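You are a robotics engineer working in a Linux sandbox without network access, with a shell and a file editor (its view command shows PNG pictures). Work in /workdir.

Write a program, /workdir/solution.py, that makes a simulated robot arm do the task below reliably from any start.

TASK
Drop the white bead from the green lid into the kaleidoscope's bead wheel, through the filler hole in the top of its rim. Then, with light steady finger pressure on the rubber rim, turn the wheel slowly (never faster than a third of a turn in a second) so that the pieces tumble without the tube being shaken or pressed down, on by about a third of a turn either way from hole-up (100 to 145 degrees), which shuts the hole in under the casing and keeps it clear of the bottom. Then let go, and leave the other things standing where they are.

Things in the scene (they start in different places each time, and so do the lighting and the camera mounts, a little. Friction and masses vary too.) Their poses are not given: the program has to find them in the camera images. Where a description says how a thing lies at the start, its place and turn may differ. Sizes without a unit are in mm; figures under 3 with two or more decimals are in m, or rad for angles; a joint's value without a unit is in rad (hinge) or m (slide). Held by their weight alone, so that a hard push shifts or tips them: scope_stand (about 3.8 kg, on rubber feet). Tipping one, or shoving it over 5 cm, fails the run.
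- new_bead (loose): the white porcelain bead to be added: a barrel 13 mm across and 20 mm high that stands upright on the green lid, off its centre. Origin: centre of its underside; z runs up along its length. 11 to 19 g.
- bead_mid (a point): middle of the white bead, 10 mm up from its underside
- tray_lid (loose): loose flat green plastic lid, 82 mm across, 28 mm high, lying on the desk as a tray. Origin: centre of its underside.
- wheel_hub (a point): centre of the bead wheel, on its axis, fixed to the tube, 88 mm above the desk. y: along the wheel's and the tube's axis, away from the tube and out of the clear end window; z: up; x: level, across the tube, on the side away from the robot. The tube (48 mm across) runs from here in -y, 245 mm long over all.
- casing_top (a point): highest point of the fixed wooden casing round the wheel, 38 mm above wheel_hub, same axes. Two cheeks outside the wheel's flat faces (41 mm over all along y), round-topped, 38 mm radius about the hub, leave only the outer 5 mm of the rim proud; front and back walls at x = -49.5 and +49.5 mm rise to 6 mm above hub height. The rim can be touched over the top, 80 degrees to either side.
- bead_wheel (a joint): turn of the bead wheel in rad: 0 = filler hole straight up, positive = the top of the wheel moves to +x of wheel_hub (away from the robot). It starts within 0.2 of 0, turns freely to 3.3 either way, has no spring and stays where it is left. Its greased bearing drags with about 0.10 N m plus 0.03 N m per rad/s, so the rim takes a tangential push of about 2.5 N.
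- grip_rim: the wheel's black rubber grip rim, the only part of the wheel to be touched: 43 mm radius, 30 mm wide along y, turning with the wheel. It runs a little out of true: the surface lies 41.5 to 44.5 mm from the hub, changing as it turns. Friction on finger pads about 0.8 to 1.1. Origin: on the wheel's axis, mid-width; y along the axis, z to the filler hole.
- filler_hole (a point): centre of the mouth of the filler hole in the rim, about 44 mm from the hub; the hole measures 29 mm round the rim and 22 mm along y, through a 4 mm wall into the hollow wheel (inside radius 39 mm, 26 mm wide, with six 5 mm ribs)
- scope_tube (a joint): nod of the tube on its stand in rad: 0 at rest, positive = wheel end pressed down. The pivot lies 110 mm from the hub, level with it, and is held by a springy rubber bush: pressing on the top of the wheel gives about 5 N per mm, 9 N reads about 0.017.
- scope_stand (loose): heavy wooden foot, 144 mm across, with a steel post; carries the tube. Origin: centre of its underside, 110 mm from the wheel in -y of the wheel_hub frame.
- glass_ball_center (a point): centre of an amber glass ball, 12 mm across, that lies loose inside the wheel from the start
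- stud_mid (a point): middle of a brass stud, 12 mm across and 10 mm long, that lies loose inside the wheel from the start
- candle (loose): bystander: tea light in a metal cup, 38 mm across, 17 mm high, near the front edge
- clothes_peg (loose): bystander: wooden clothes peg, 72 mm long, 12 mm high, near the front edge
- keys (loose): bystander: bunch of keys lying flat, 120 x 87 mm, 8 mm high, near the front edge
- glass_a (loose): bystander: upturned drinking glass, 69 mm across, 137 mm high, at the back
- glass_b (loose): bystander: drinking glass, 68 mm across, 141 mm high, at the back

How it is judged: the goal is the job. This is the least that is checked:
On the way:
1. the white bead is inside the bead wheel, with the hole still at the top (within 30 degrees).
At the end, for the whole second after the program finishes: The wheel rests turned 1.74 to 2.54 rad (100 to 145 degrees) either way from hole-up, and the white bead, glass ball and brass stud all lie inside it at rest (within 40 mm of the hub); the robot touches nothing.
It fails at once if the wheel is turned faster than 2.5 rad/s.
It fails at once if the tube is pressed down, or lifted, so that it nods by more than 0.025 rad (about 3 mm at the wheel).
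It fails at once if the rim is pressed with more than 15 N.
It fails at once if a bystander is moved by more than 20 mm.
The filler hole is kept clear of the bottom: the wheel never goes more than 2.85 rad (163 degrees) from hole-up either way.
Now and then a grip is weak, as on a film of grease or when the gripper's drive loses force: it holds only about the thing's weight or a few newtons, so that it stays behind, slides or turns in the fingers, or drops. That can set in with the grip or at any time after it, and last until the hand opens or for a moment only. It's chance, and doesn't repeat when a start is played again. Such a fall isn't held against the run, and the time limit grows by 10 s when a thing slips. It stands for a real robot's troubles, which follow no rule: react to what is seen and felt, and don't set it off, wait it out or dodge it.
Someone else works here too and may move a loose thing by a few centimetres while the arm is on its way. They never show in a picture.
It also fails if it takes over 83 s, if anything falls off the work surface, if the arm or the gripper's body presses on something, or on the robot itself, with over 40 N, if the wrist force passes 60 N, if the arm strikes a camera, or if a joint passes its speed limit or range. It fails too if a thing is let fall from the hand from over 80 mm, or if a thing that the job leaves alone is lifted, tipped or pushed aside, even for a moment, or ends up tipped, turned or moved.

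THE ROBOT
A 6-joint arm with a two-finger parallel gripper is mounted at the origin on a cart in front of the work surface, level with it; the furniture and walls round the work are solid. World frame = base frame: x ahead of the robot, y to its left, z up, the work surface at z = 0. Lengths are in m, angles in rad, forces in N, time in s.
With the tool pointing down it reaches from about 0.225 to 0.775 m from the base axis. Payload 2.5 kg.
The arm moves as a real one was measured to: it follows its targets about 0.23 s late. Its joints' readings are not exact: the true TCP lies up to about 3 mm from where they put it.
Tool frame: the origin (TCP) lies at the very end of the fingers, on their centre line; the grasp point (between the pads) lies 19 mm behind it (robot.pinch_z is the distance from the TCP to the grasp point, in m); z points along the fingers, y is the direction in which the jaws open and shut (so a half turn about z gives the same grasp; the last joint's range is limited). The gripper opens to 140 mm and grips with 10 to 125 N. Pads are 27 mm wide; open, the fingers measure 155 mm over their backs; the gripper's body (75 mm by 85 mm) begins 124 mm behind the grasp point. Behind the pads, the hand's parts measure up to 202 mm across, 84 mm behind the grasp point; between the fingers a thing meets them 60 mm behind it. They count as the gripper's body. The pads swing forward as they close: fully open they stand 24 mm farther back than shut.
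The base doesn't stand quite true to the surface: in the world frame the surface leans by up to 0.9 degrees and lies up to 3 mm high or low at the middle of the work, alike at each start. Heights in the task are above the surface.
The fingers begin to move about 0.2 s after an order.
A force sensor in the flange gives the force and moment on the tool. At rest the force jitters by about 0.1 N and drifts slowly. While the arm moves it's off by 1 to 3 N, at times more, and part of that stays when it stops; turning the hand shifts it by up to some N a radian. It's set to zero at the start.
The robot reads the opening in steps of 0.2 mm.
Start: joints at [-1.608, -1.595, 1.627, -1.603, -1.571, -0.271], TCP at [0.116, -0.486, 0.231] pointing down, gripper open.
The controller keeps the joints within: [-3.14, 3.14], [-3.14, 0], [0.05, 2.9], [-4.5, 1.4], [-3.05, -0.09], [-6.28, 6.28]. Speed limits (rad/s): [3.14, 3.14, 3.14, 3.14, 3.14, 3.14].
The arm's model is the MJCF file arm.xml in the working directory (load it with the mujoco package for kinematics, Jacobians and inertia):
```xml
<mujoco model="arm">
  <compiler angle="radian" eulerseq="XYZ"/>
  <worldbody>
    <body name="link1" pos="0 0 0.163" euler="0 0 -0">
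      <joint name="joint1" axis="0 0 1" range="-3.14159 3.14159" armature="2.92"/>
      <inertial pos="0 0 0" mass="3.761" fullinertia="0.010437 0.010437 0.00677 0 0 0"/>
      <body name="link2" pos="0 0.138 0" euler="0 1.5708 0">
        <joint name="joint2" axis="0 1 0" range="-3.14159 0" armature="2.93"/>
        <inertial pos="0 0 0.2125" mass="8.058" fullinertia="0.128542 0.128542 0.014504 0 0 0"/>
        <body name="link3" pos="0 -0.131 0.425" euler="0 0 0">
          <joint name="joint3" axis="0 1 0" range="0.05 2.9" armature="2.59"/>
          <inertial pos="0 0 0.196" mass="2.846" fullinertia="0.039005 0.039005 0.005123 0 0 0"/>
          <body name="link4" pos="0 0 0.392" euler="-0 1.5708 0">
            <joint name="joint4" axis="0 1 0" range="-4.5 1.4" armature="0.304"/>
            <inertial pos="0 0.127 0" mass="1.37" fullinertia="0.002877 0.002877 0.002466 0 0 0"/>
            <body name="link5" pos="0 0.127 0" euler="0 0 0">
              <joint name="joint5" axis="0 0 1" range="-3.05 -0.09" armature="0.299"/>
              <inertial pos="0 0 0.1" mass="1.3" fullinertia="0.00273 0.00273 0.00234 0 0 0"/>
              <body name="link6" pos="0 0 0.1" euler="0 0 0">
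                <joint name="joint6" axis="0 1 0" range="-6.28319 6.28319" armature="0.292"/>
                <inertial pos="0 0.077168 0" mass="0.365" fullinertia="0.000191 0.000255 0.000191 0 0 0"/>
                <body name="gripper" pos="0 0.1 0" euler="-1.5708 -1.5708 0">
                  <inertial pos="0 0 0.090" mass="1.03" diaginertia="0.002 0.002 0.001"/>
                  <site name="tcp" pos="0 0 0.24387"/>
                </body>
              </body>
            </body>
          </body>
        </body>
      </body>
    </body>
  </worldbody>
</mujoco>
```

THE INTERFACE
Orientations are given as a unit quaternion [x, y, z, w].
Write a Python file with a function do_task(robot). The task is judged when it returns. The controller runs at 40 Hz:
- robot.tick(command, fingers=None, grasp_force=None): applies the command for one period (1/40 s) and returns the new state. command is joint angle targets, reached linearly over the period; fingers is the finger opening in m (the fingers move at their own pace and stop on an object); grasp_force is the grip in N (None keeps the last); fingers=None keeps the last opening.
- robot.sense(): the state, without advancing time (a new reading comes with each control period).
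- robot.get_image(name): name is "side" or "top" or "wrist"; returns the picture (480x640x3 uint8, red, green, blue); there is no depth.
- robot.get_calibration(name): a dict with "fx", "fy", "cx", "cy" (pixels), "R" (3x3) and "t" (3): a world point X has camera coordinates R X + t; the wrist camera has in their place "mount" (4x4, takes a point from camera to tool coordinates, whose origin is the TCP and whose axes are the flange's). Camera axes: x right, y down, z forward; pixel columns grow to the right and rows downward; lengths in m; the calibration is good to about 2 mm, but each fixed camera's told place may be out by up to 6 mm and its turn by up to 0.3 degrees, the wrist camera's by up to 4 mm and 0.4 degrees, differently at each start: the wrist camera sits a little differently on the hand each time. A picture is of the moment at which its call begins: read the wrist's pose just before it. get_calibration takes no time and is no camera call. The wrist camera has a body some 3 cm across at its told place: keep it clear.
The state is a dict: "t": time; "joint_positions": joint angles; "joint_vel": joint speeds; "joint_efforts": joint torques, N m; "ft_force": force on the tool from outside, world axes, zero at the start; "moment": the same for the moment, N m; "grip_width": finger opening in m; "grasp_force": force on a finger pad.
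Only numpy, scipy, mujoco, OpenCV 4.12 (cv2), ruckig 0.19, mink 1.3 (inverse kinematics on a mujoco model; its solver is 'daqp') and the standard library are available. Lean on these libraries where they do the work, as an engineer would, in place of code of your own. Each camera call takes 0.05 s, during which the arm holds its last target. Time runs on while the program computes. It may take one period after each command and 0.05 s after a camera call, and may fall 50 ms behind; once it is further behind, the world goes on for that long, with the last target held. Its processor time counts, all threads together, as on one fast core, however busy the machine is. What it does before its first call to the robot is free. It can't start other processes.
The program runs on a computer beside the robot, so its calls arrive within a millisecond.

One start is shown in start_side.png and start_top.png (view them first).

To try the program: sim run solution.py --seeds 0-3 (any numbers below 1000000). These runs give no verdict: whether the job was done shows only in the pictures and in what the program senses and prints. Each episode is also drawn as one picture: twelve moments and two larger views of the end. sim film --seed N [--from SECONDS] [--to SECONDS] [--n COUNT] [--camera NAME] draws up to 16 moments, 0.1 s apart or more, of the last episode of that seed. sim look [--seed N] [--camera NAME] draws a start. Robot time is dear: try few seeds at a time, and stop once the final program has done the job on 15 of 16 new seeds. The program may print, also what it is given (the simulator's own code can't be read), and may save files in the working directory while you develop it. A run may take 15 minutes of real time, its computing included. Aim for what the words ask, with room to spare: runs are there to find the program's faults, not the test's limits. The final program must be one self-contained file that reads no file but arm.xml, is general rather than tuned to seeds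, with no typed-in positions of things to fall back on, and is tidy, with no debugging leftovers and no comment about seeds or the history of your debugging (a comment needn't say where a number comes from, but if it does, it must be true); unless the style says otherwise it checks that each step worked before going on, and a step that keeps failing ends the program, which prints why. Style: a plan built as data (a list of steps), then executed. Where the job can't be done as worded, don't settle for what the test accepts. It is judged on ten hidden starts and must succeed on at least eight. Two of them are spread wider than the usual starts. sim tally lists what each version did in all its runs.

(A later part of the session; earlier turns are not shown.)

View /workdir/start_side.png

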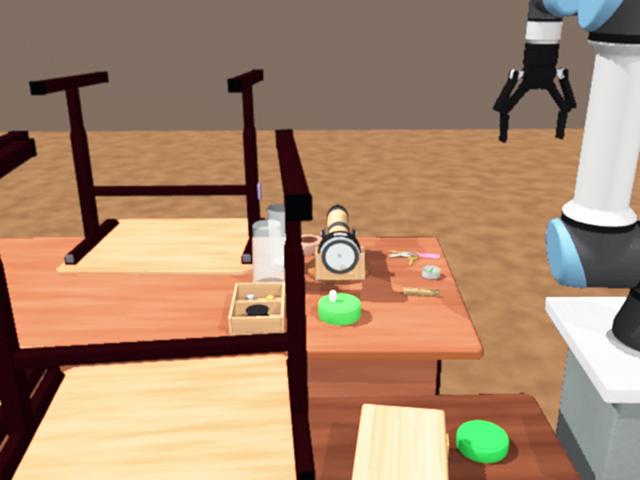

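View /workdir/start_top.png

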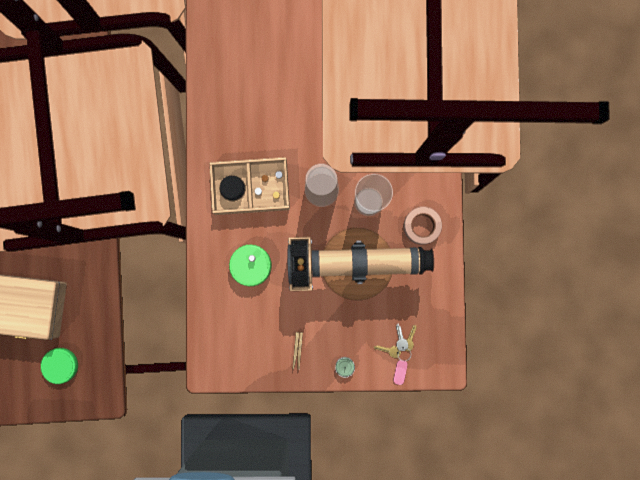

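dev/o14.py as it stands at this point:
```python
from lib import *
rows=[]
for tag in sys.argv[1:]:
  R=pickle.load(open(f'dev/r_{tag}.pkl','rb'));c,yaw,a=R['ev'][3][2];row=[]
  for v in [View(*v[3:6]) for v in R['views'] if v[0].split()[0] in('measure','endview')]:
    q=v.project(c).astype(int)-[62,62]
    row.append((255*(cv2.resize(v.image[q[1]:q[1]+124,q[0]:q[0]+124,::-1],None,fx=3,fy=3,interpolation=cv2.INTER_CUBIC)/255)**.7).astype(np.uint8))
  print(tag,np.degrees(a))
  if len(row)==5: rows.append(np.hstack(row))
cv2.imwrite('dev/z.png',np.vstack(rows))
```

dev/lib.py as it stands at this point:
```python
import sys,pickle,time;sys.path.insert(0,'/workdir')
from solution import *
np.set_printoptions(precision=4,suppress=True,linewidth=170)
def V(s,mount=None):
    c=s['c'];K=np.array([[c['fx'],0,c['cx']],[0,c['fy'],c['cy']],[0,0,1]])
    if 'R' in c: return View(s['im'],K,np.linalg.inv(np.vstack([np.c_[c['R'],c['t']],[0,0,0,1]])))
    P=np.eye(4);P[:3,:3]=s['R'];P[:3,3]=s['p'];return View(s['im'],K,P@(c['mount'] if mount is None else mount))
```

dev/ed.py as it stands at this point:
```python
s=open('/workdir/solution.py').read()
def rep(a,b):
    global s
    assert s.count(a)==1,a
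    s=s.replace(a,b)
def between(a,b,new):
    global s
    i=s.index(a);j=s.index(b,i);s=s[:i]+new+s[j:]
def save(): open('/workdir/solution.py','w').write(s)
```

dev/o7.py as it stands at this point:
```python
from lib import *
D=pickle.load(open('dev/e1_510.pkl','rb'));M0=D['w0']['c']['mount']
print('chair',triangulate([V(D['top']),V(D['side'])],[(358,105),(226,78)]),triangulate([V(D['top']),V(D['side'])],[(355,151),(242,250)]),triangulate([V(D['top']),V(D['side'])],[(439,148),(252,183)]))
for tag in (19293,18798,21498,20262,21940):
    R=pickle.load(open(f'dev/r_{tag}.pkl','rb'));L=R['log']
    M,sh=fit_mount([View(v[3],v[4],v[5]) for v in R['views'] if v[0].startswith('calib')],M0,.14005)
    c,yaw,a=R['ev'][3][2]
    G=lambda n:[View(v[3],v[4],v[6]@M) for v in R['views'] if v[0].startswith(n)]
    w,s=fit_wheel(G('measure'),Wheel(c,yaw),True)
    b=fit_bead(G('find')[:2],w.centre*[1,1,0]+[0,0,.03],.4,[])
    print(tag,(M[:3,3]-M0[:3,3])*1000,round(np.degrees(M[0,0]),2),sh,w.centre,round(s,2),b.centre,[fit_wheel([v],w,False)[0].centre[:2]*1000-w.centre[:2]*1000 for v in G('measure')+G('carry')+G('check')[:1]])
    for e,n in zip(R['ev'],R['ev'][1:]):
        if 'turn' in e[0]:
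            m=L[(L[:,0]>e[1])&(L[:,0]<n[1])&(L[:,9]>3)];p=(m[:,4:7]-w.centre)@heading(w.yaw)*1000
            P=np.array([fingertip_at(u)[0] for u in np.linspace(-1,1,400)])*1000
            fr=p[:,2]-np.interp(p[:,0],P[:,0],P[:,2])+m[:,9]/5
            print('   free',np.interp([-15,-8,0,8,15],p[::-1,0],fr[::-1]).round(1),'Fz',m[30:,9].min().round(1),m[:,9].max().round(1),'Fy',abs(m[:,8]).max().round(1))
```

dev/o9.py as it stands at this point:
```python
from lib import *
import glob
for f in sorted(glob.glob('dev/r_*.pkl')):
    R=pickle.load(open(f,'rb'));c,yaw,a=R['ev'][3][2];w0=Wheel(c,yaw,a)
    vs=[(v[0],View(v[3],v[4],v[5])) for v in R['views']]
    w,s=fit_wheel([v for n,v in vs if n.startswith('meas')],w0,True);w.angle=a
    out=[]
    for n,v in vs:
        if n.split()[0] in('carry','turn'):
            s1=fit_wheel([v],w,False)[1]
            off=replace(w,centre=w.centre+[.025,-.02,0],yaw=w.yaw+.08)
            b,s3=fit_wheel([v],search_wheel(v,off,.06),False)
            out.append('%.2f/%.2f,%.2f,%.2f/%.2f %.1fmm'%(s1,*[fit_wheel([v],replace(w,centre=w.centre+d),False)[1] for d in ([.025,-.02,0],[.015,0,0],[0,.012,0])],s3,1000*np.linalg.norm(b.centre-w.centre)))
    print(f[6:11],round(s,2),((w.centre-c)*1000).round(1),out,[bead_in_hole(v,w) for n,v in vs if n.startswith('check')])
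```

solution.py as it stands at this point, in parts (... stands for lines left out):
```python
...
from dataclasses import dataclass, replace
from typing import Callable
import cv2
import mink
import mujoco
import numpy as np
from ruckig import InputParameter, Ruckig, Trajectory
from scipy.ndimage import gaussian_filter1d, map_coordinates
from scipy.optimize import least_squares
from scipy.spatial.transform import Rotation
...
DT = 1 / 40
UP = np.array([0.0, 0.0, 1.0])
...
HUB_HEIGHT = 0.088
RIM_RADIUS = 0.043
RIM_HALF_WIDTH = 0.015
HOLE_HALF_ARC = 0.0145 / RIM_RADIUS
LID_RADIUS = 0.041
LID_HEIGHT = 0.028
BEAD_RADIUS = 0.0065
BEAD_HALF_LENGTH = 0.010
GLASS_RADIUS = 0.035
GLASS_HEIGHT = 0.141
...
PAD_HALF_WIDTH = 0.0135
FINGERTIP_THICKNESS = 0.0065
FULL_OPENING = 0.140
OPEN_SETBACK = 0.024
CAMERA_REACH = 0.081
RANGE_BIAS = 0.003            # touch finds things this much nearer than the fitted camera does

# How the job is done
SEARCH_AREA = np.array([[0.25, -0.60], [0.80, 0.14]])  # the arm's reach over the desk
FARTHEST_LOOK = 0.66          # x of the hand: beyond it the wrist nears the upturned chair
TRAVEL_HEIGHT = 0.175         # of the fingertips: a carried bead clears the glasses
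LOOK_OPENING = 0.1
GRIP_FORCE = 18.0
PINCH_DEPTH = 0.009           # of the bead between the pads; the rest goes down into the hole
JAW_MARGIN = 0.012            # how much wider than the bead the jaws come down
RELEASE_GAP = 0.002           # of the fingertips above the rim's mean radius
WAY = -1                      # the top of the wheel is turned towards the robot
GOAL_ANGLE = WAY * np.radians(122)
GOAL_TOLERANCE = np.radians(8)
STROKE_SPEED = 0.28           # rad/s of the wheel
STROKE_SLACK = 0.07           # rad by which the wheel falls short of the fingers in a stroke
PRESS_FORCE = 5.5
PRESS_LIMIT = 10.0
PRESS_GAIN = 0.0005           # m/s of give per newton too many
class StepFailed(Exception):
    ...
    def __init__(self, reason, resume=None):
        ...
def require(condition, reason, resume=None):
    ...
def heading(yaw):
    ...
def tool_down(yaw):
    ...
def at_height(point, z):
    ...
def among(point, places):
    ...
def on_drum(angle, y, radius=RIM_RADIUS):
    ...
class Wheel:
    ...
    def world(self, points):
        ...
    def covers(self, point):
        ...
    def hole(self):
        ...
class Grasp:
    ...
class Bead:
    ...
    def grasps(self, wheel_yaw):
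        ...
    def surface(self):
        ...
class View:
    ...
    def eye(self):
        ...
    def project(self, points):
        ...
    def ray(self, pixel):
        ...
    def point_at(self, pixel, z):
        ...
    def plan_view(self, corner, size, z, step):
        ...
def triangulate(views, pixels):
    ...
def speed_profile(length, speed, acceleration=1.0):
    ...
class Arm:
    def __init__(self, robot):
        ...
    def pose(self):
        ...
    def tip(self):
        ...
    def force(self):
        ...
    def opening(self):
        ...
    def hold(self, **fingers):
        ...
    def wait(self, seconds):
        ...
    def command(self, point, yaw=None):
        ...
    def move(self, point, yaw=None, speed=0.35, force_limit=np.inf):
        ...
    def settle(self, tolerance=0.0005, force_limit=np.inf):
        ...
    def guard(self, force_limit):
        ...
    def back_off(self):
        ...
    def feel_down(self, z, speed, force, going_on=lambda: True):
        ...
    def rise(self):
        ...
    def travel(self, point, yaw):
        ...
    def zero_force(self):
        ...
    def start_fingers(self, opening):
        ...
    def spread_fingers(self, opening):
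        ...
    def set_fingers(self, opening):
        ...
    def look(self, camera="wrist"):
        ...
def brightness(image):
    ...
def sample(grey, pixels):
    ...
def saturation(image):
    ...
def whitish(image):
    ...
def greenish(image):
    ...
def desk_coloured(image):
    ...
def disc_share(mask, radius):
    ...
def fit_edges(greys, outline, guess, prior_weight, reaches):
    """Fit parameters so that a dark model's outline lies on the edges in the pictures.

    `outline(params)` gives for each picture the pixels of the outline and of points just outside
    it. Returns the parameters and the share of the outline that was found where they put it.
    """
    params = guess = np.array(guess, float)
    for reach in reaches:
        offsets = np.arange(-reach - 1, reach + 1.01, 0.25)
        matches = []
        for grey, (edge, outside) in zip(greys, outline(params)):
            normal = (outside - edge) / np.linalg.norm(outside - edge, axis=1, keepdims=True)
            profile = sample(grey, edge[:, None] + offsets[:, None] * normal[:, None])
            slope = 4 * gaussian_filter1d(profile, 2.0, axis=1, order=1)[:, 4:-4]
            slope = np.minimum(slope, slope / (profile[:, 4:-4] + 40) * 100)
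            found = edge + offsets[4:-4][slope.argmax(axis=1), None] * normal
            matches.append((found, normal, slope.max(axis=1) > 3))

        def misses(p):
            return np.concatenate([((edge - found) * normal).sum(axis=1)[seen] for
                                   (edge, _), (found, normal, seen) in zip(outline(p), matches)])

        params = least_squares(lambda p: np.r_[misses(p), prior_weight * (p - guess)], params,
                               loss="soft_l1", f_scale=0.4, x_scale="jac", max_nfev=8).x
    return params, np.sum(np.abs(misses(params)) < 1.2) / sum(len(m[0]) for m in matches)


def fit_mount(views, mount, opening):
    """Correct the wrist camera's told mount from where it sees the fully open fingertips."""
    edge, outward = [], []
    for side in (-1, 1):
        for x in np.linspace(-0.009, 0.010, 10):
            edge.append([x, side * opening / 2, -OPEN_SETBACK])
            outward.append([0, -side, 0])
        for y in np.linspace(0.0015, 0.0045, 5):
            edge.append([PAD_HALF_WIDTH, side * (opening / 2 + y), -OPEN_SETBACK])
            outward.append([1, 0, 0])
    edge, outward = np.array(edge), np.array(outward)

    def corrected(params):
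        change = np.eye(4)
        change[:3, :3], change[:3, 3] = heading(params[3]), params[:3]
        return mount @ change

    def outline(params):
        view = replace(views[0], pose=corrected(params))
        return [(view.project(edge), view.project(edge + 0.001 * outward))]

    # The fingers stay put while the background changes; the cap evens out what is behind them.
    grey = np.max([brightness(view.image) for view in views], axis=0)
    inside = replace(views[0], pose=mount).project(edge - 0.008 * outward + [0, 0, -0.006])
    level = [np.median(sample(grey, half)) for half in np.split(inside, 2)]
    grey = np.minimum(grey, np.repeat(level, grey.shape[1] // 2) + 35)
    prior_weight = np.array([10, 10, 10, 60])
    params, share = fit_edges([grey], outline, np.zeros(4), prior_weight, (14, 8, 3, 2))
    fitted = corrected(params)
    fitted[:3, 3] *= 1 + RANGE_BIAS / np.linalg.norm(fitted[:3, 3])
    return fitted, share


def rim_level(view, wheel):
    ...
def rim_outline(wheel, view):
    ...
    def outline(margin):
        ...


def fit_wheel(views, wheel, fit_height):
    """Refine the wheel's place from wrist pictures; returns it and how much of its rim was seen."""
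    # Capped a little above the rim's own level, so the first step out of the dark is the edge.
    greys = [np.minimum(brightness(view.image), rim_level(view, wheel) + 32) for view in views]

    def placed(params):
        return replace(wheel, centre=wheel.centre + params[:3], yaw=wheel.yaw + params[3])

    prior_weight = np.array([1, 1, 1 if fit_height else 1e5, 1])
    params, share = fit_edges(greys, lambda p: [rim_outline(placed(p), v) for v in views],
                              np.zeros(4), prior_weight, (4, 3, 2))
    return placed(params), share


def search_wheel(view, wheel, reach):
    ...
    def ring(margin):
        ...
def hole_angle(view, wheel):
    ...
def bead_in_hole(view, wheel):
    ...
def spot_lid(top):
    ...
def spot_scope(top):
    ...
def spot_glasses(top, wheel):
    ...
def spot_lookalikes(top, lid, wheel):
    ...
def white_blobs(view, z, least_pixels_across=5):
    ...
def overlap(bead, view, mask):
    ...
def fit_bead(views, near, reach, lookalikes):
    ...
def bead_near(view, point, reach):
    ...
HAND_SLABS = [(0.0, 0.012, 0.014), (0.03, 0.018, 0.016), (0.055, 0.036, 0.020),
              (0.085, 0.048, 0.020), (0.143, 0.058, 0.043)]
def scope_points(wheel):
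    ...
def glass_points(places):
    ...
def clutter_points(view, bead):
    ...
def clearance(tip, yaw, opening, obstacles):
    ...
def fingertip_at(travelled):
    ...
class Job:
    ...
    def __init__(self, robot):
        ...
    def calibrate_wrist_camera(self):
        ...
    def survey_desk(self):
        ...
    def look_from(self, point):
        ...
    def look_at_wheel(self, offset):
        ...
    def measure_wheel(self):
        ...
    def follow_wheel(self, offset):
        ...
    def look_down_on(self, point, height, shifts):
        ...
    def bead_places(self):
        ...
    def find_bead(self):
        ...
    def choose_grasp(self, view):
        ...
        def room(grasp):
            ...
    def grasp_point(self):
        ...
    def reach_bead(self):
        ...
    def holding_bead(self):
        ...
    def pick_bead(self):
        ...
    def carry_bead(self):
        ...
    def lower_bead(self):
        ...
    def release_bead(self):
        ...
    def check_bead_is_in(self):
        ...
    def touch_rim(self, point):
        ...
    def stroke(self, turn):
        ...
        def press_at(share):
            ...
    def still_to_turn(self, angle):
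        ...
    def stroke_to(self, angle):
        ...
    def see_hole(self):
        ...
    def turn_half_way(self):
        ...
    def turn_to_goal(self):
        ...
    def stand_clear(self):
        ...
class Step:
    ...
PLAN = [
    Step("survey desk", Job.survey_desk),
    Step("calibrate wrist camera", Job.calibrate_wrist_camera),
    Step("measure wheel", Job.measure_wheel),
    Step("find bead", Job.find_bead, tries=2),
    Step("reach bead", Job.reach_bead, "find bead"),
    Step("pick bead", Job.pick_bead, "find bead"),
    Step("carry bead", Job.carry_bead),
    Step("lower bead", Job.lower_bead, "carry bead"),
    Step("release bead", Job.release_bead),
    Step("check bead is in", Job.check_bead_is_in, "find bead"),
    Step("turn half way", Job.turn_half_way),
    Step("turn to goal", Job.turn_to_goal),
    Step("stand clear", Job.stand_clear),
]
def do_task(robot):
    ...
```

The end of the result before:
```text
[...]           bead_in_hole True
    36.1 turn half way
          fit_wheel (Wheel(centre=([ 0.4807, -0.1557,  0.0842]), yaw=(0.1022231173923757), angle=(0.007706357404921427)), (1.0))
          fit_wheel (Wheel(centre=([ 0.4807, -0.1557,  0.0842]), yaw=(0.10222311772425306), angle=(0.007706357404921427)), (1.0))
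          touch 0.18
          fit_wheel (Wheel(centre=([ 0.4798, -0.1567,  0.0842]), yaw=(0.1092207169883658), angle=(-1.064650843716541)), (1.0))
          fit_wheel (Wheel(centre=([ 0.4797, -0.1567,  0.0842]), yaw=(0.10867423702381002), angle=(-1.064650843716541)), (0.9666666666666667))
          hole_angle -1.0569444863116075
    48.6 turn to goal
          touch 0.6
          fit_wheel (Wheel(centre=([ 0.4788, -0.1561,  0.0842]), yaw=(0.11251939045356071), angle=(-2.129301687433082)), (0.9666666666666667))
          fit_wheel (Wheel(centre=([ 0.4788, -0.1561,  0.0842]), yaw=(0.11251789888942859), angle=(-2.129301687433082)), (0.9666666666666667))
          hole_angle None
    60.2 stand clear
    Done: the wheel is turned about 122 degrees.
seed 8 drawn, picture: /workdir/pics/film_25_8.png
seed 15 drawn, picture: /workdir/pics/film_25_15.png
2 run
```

```bash
cd /workdir; python3 dev/o14.py 18721 19289; cat > dev/o17.py <<'E'
from lib import *
R=pickle.load(open('dev/r_18721.pkl','rb'));c,yaw,a=R['ev'][3][2];w=Wheel(c,yaw,a);row=[]
vs=[View(v[3],v[4],v[5]) for v in R['views'] if v[0].split()[0] in('measure','carry','turn')]
for v in [vs[1],vs[3],vs[5]]:
    q=v.project(c).astype(int)-[80,60]
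    im=(255*(cv2.resize(v.image[q[1]:q[1]+120,q[0]:q[0]+160,::-1],None,fx=4,fy=4,interpolation=cv2.INTER_CUBIC)/255)**.6).astype(np.uint8)
    for p in rim_outline(w,v)[0]: cv2.circle(im,tuple(np.round((p-q+.5)*4-.5).astype(int)),1,(0,0,255),-1)
    row.append(im);print(rim_level(v,w))
cv2.imwrite('dev/f.png',np.hstack(row))
E
python3 dev/o17.py
```

View /workdir/dev/z.png

View /workdir/dev/f.png

```text
18721 5.191541754721333
19289 0.44154175472138735
41.849693
39.957615
40.01622
```

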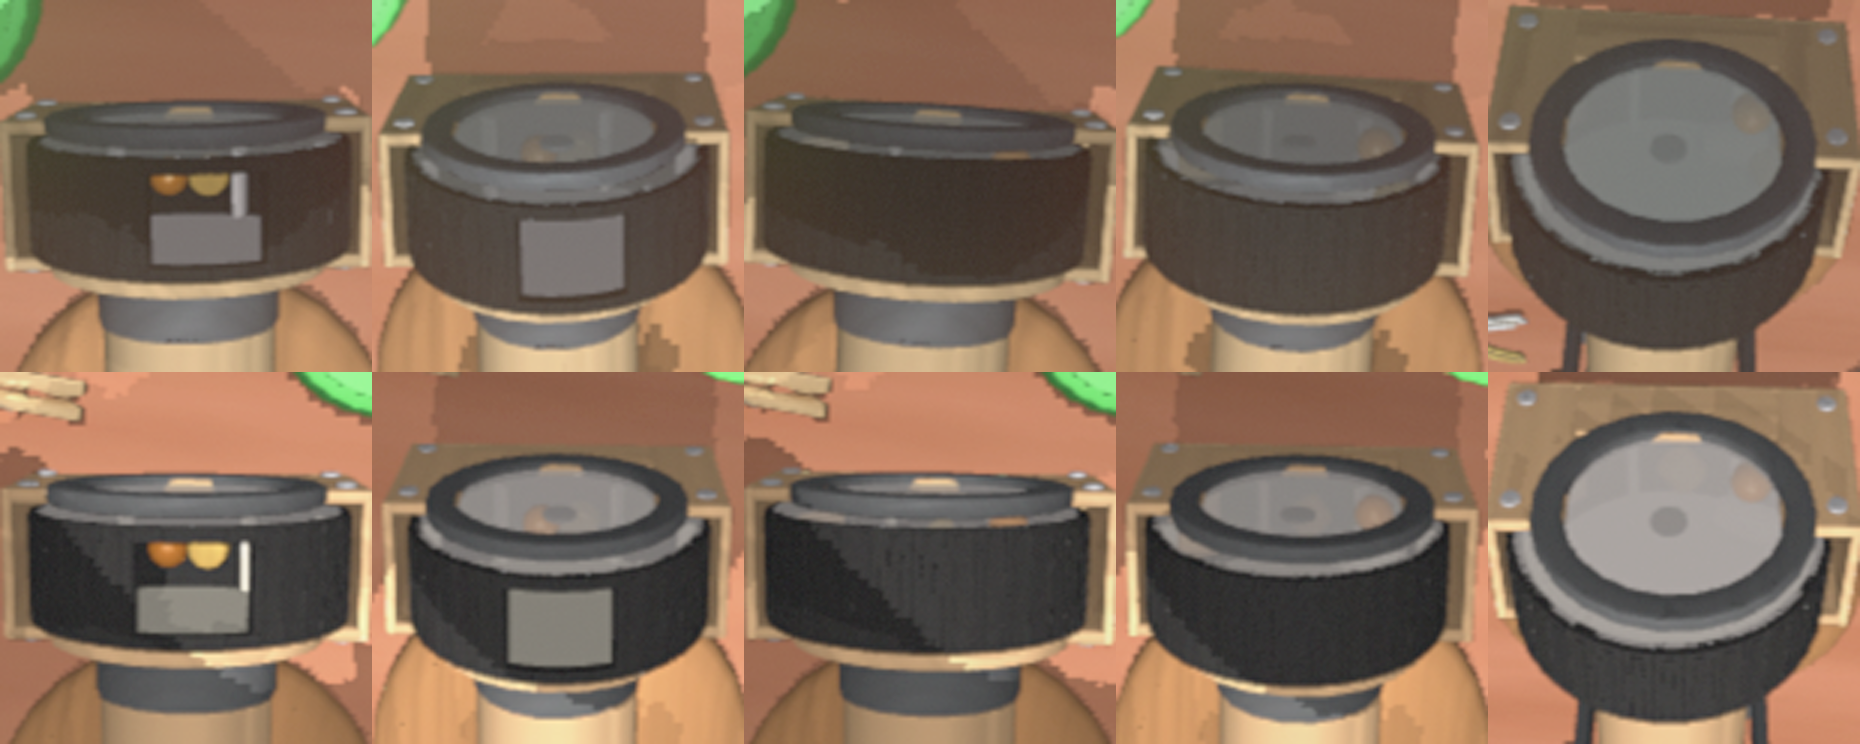

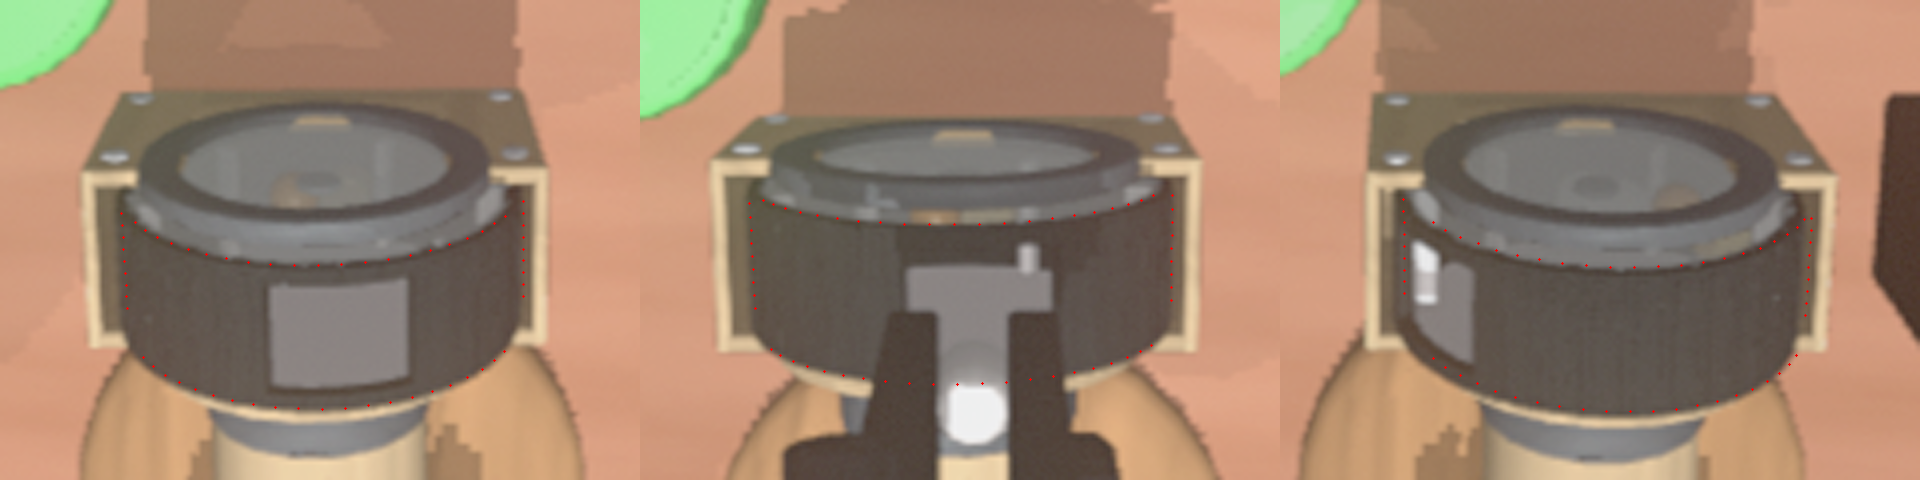

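```bash
cd /workdir; cp solution.py dev/sol_v5.py; cd dev; python3 - <<'E'
from ed import *
rep("""            slope = 4 * gaussian_filter1d(profile, 2.0, axis=1, order=1)[:, 4:-4]
            slope = np.minimum(slope, slope / (profile[:, 4:-4] + 40) * 100)
""","""            # Capped a little above the dark side, so that the first step out of it is the edge.
            dark = np.median(profile[:, :len(offsets) // 3], axis=1, keepdims=True)
            profile = np.minimum(profile, dark + EDGE_CONTRAST)
            slope = 4 * gaussian_filter1d(profile, 2.0, axis=1, order=1)[:, 4:-4]
""")
between("    # The fingers stay put while","    prior_weight = np.array([10","""    # The fingers stay put from picture to picture, while dark things behind them move away.
    grey = np.max([brightness(view.image) for view in views], axis=0)
""")
between("    # Capped a little above the rim's","\n    def placed","    greys = [brightness(view.image) for view in views]\n")
rep("TRAVEL_HEIGHT =","EDGE_CONTRAST = 20            # grey levels\nTRAVEL_HEIGHT =")
save()
E
cd ..; cat > dev/o18.py <<'E'
from lib import *
import glob,solution as S
M0=pickle.load(open('dev/e1_510.pkl','rb'))['w0']['c']['mount']
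Rs={f[6:11]:pickle.load(open(f,'rb')) for f in sorted(glob.glob('dev/r_*.pkl'))}
for C in (16,22,30):
  S.EDGE_CONTRAST=C;print(C)
  for tag,R in Rs.items():
    if tag=='19293':continue
    M,sh=fit_mount([View(*v[3:6]) for v in R['views'] if v[0].startswith('calib')],M0,.14005)
    c,yaw,a=R['ev'][3][2];G=lambda n:[View(v[3],v[4],v[6]@M) for v in R['views'] if v[0].startswith(n)]
    w,s=fit_wheel(G('meas'),search_wheel(G('meas')[0],Wheel(c*[1,1,0]+[0,0,.088],yaw+.02),.02),True)
    fs=[fit_wheel([v],w,False) for v in G('carry')[-1:]+G('turn')]
    L=R['log'];m=L[(L[:,0]>R['ev'][-3][1]-15)&(L[:,9]>4)&(L[:,6]>.12)&(L[:,6]<.135)];p=(m[:,4:7]-w.centre)@heading(w.yaw)*1000;k=abs(p[:,0])<5
    print(' ',tag,'%.2f %.2f'%(sh,s),((w.centre-c)*1000).round(1),'touch %.1f'%(np.mean(p[k,2]-43+m[k,9]/5) if k.any() else 99),' '.join('%.2f(%.1f,%.1f)'%(q,(x.centre-w.centre)[0]*1000,np.degrees(x.yaw-w.yaw)) for x,q in fs))
E
python3 dev/o18.py
```

```text
16
  17902 1.00 0.95 [-0.1 -0.4 -1.7] touch 3.2 0.92(0.3,-0.1) 1.00(0.2,-0.4) 0.98(-0.9,-0.0) 0.98(-1.7,-0.1)
  18015 1.00 0.98 [ 0.1 -0.3 -1.5] touch 99.0 0.92(0.2,-0.3)
  18060 1.00 0.99 [-0.1 -0.5 -2.4] touch 3.2 0.87(0.2,-0.3) 0.98(-1.0,-0.3) 0.98(-1.8,-0.3)
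  18721 1.00 0.88 [-0.5 -0.3 -1.5] touch 1.1 0.88(0.1,-0.3) 1.00(0.1,-0.2) 0.88(-1.0,0.3) 0.97(-1.8,0.4)
  18798 1.00 0.98 [ 0.4  1.4 -0.9] touch 2.4 0.88(0.2,-0.5) 1.00(-1.3,0.3) 0.98(-2.0,0.1)
  18805 1.00 0.96 [-0.  -0.2 -1.7] touch 2.0 0.88(-0.0,-0.1) 1.00(0.1,-0.4) 0.98(-1.2,0.1) 0.97(-2.1,0.0)
  18834 1.00 0.88 [-0.  -0.1 -1.2] touch 2.1 0.83(0.3,-0.1) 1.00(0.3,-0.2) 0.98(-0.9,0.4) 0.98(-1.8,0.6)
  19004 1.00 0.97 [ 0.1 -0.5 -2. ] touch 3.1 0.87(-0.0,-0.4) 0.95(-0.1,-0.5) 0.93(-0.9,-0.1) 0.97(-1.7,0.2)
  19202 1.00 1.00 [-0.  -0.3 -1.7] touch 2.9 0.82(0.0,-0.3) 1.00(0.0,-0.1) 0.97(-1.1,0.0) 0.98(-1.9,0.3)
  19289 1.00 0.99 [ 0.1 -0.5 -1.9] touch 3.3 0.92(0.1,-0.3) 1.00(-0.0,-0.5) 1.00(-0.8,-0.1) 0.97(-1.7,0.1)
  20262 1.00 1.00 [0.7 2.7 0.3] touch 3.2 0.90(0.1,-0.3) 0.98(-1.0,-0.1) 1.00(-1.8,0.1)
  20325 1.00 0.94 [ 0.1 -0.5 -2.2] touch 3.0 0.90(-0.0,-0.3) 1.00(-0.0,-0.6) 0.97(-1.2,-0.2) 0.98(-1.9,-0.1)
  21498 1.00 0.99 [-0.1 -0.5 -2.2] touch 2.6 0.92(0.0,-0.1) 0.95(-0.9,0.2) 1.00(-1.9,0.3)
  21940 1.00 0.96 [ 0.1 -0.4 -2.1] touch 99.0 0.93(0.1,-0.2)
  22331 1.00 0.94 [ 0.  -0.3 -1.7] touch 2.9 0.90(0.1,-0.1) 1.00(0.1,-0.4) 0.97(-1.0,0.2) 0.98(-1.8,0.4)
22
  17902 1.00 0.92 [-0.1 -0.3 -1.2] touch 2.7 0.92(0.3,0.0) 1.00(0.2,-0.3) 0.98(-0.9,0.1) 0.98(-1.7,-0.0)
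  18015 1.00 0.87 [ 0.  -0.2 -0.8] touch 99.0 0.92(0.2,-0.2)
  18060 1.00 0.97 [-0.  -0.4 -1.8] touch 2.6 0.87(0.2,-0.2) 0.98(-1.1,-0.2) 0.98(-1.8,-0.0)
  18721 1.00 0.86 [-0.5 -0.2 -1.1] touch 0.6 0.90(0.0,-0.2) 1.00(0.2,-0.2) 0.90(-1.1,0.3) 0.97(-1.9,0.4)
  18798 1.00 0.95 [ 0.4  1.5 -0.2] touch 1.8 0.87(0.2,-0.4) 1.00(-1.3,0.5) 0.98(-2.1,0.3)
  18805 1.00 0.96 [ 0.  -0.1 -1.1] touch 1.4 0.88(0.0,-0.1) 1.00(0.1,-0.3) 0.97(-1.2,0.2) 0.97(-2.0,0.1)
  18834 1.00 0.83 [ 0.   0.  -0.7] touch 1.5 0.85(0.3,-0.0) 0.97(0.3,-0.1) 0.95(-0.9,0.4) 0.95(-1.9,0.6)
  19004 1.00 0.97 [ 0.  -0.3 -1.3] touch 2.5 0.87(0.0,-0.4) 0.98(0.0,-0.4) 0.87(-0.8,0.1) 0.98(-1.6,0.3)
  19202 1.00 0.99 [-0.  -0.3 -1.1] touch 2.3 0.83(0.0,-0.2) 1.00(0.1,-0.0) 0.98(-1.1,0.1) 0.97(-1.9,0.5)
  19289 1.00 0.98 [ 0.1 -0.4 -1.4] touch 2.7 0.90(0.1,-0.2) 1.00(-0.0,-0.4) 0.97(-0.8,0.0) 0.97(-1.7,0.2)
  20262 1.00 1.00 [0.7 2.9 1. ] touch 2.5 0.88(0.1,-0.3) 0.98(-1.0,-0.1) 1.00(-1.9,0.0)
  20325 1.00 0.93 [ 0.1 -0.3 -1.5] touch 2.3 0.90(0.0,-0.2) 1.00(0.0,-0.6) 0.97(-1.1,-0.1) 0.98(-1.9,0.0)
  21498 1.00 0.99 [-0.  -0.3 -1.5] touch 1.9 0.90(0.0,0.1) 0.90(-1.0,0.4) 0.98(-2.0,0.4)
  21940 1.00 0.99 [ 0.1 -0.3 -1.4] touch 99.0 0.93(0.1,-0.1)
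  22331 1.00 0.87 [ 0.  -0.2 -1.3] touch 2.5 0.90(0.1,0.0) 1.00(0.1,-0.1) 0.92(-0.9,0.4) 0.98(-1.8,0.7)
30
  17902 1.00 0.90 [-0.  -0.2 -0.7] touch 2.2 0.92(0.3,0.1) 1.00(0.2,-0.2) 0.95(-0.9,0.2) 0.97(-1.8,0.0)
  18015 1.00 0.81 [ 0.  -0.1 -0.2] touch 99.0 0.92(0.2,-0.1)
  18060 1.00 0.93 [-0.1 -0.3 -1.1] touch 2.0 0.88(0.2,-0.2) 0.93(-1.1,0.1) 0.98(-1.8,0.2)
  18721 1.00 0.82 [-0.3 -0.1 -0.5] touch 0.1 0.88(-0.1,-0.1) 1.00(0.0,-0.3) 0.87(-1.4,0.8) 0.92(-2.3,0.2)
  18798 1.00 0.90 [0.5 1.7 0.6] touch 1.0 0.88(0.2,-0.3) 0.98(-1.3,0.6) 0.98(-2.1,0.4)
  18805 1.00 0.82 [-0.   0.  -0.4] touch 0.7 0.85(0.0,-0.2) 1.00(0.0,-0.3) 0.97(-1.2,0.1) 0.97(-2.1,0.1)
  18834 1.00 0.81 [-0.   0.  -0.2] touch 1.0 0.85(0.2,0.1) 0.97(0.2,-0.2) 0.92(-1.0,0.3) 0.87(-2.0,0.4)
  19004 1.00 0.90 [-0.  -0.2 -0.7] touch 1.9 0.87(0.1,-0.3) 1.00(0.0,-0.3) 0.87(-0.8,0.2) 0.97(-1.6,0.5)
  19202 1.00 0.98 [-0.  -0.2 -0.6] touch 1.8 0.83(0.1,-0.2) 1.00(0.1,0.0) 0.98(-1.1,0.2) 0.95(-1.9,0.6)
  19289 1.00 0.95 [ 0.1 -0.2 -0.5] touch 1.8 0.88(0.1,-0.2) 1.00(0.0,-0.3) 0.97(-0.9,0.2) 0.97(-1.8,0.3)
  20262 1.00 0.99 [0.7 3.  1.8] touch 1.7 0.88(0.1,-0.3) 0.97(-1.1,0.1) 0.98(-1.9,0.1)
  20325 1.00 0.87 [ 0.1 -0.3 -1. ] touch 1.7 0.90(0.0,-0.1) 1.00(0.1,-0.4) 0.97(-1.1,0.0) 0.98(-1.9,0.2)
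  21498 1.00 0.91 [-0.  -0.2 -0.9] touch 1.3 0.88(0.0,0.0) 0.88(-1.0,0.4) 0.97(-1.9,0.6)
  21940 1.00 0.97 [ 0.1 -0.2 -0.7] touch 99.0 0.92(0.1,-0.1)
  22331 1.00 0.83 [-0.  -0.1 -0.6] touch 1.8 0.90(0.2,0.1) 1.00(0.2,-0.1) 0.88(-1.0,0.2) 0.98(-1.8,0.7)
```

```bash
cd /workdir/dev; python3 - <<'E'
from ed import *
between("            # Capped a little above the dark side","\n        def misses",'''            # The edge is the first step out of the dark, even if a brighter one lies beyond it.
            dark = np.median(profile[:, :len(offsets) // 3], axis=1, keepdims=True)
            capped, slope = (4 * gaussian_filter1d(levels, 2.0, axis=1, order=1)[:, 4:-4]
                             for levels in (np.minimum(profile, dark + EDGE_CONTRAST), profile))
            beyond = np.arange(slope.shape[1]) - capped.argmax(axis=1)[:, None]
            steepest = np.where((0 <= beyond) & (beyond <= 5), slope, -np.inf).argmax(axis=1)
            found = edge + offsets[4:-4][steepest, None] * normal
            matches.append((found, normal, capped.max(axis=1) > 3))
''')
save()
E
cd ..; sed -i 's/(16,22,30)/(20,)/' dev/o18.py; python3 dev/o18.py
```

```text
20
  17902 1.00 0.81 [0.1 0.3 2. ] touch -0.5 0.90(0.3,-0.1) 1.00(0.3,-0.3) 0.88(-1.2,0.3) 0.90(-2.3,-0.1)
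  18015 1.00 0.71 [-0.   0.5  1.8] touch 99.0 0.90(0.2,-0.2)
  18060 1.00 0.90 [0.1 0.2 1.7] touch -0.8 0.90(0.2,0.1) 0.90(-1.3,0.6) 0.87(-2.0,0.3)
  18721 1.00 0.73 [-0.4 -0.1  1.5] touch -2.0 0.92(-0.1,-0.1) 1.00(0.2,-0.2) 0.78(-1.9,-0.1) 0.78(-2.5,0.8)
  18798 1.00 0.77 [0.6 1.9 2.3] touch -0.8 0.88(0.2,-0.2) 0.95(-1.5,0.3) 0.97(-2.3,0.1)
  18805 1.00 0.78 [0.  0.1 1.8] touch -1.4 0.83(-0.0,-0.2) 1.00(0.1,-0.4) 0.87(-1.6,-0.1) 0.85(-2.5,-0.2)
  18834 1.00 0.70 [-0.   0.2  2. ] touch -1.1 0.85(0.2,-0.0) 1.00(0.3,-0.2) 0.88(-1.4,0.1) 0.83(-2.4,0.1)
  19004 1.00 0.86 [ 0. -0.  2.] touch -0.8 0.87(0.1,-0.2) 0.98(0.2,-0.2) 0.87(-1.3,-0.2) 0.85(-2.1,0.5)
  19202 0.97 0.86 [0.  0.2 2. ] touch -0.8 0.82(0.1,-0.3) 1.00(0.3,-0.0) 0.90(-1.3,-0.1) 0.92(-2.5,0.2)
  19289 1.00 0.84 [0.1 0.1 1.9] touch -0.6 0.88(0.1,-0.1) 1.00(0.2,-0.3) 0.92(-1.3,0.1) 0.88(-2.2,0.3)
  20262 1.00 0.95 [0.8 3.5 4.7] touch -1.2 0.87(0.1,-0.1) 0.92(-1.4,0.0) 0.93(-2.3,0.1)
  20325 1.00 0.81 [0.  0.3 1.7] touch -0.9 0.87(0.1,0.0) 1.00(0.2,-0.3) 0.93(-1.3,-0.3) 0.97(-2.2,0.0)
  21498 1.00 0.86 [0.1 0.1 1.8] touch -1.4 0.87(0.1,0.1) 0.93(-1.5,0.3) 0.88(-2.4,0.5)
  21940 1.00 0.86 [-0.   0.2  2.2] touch 99.0 0.92(0.2,0.0)
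  22331 1.00 0.72 [-0.   0.   1.9] touch -0.7 0.92(0.1,-0.1) 1.00(0.3,-0.2) 0.85(-1.5,-0.5) 0.85(-2.3,0.3)
```

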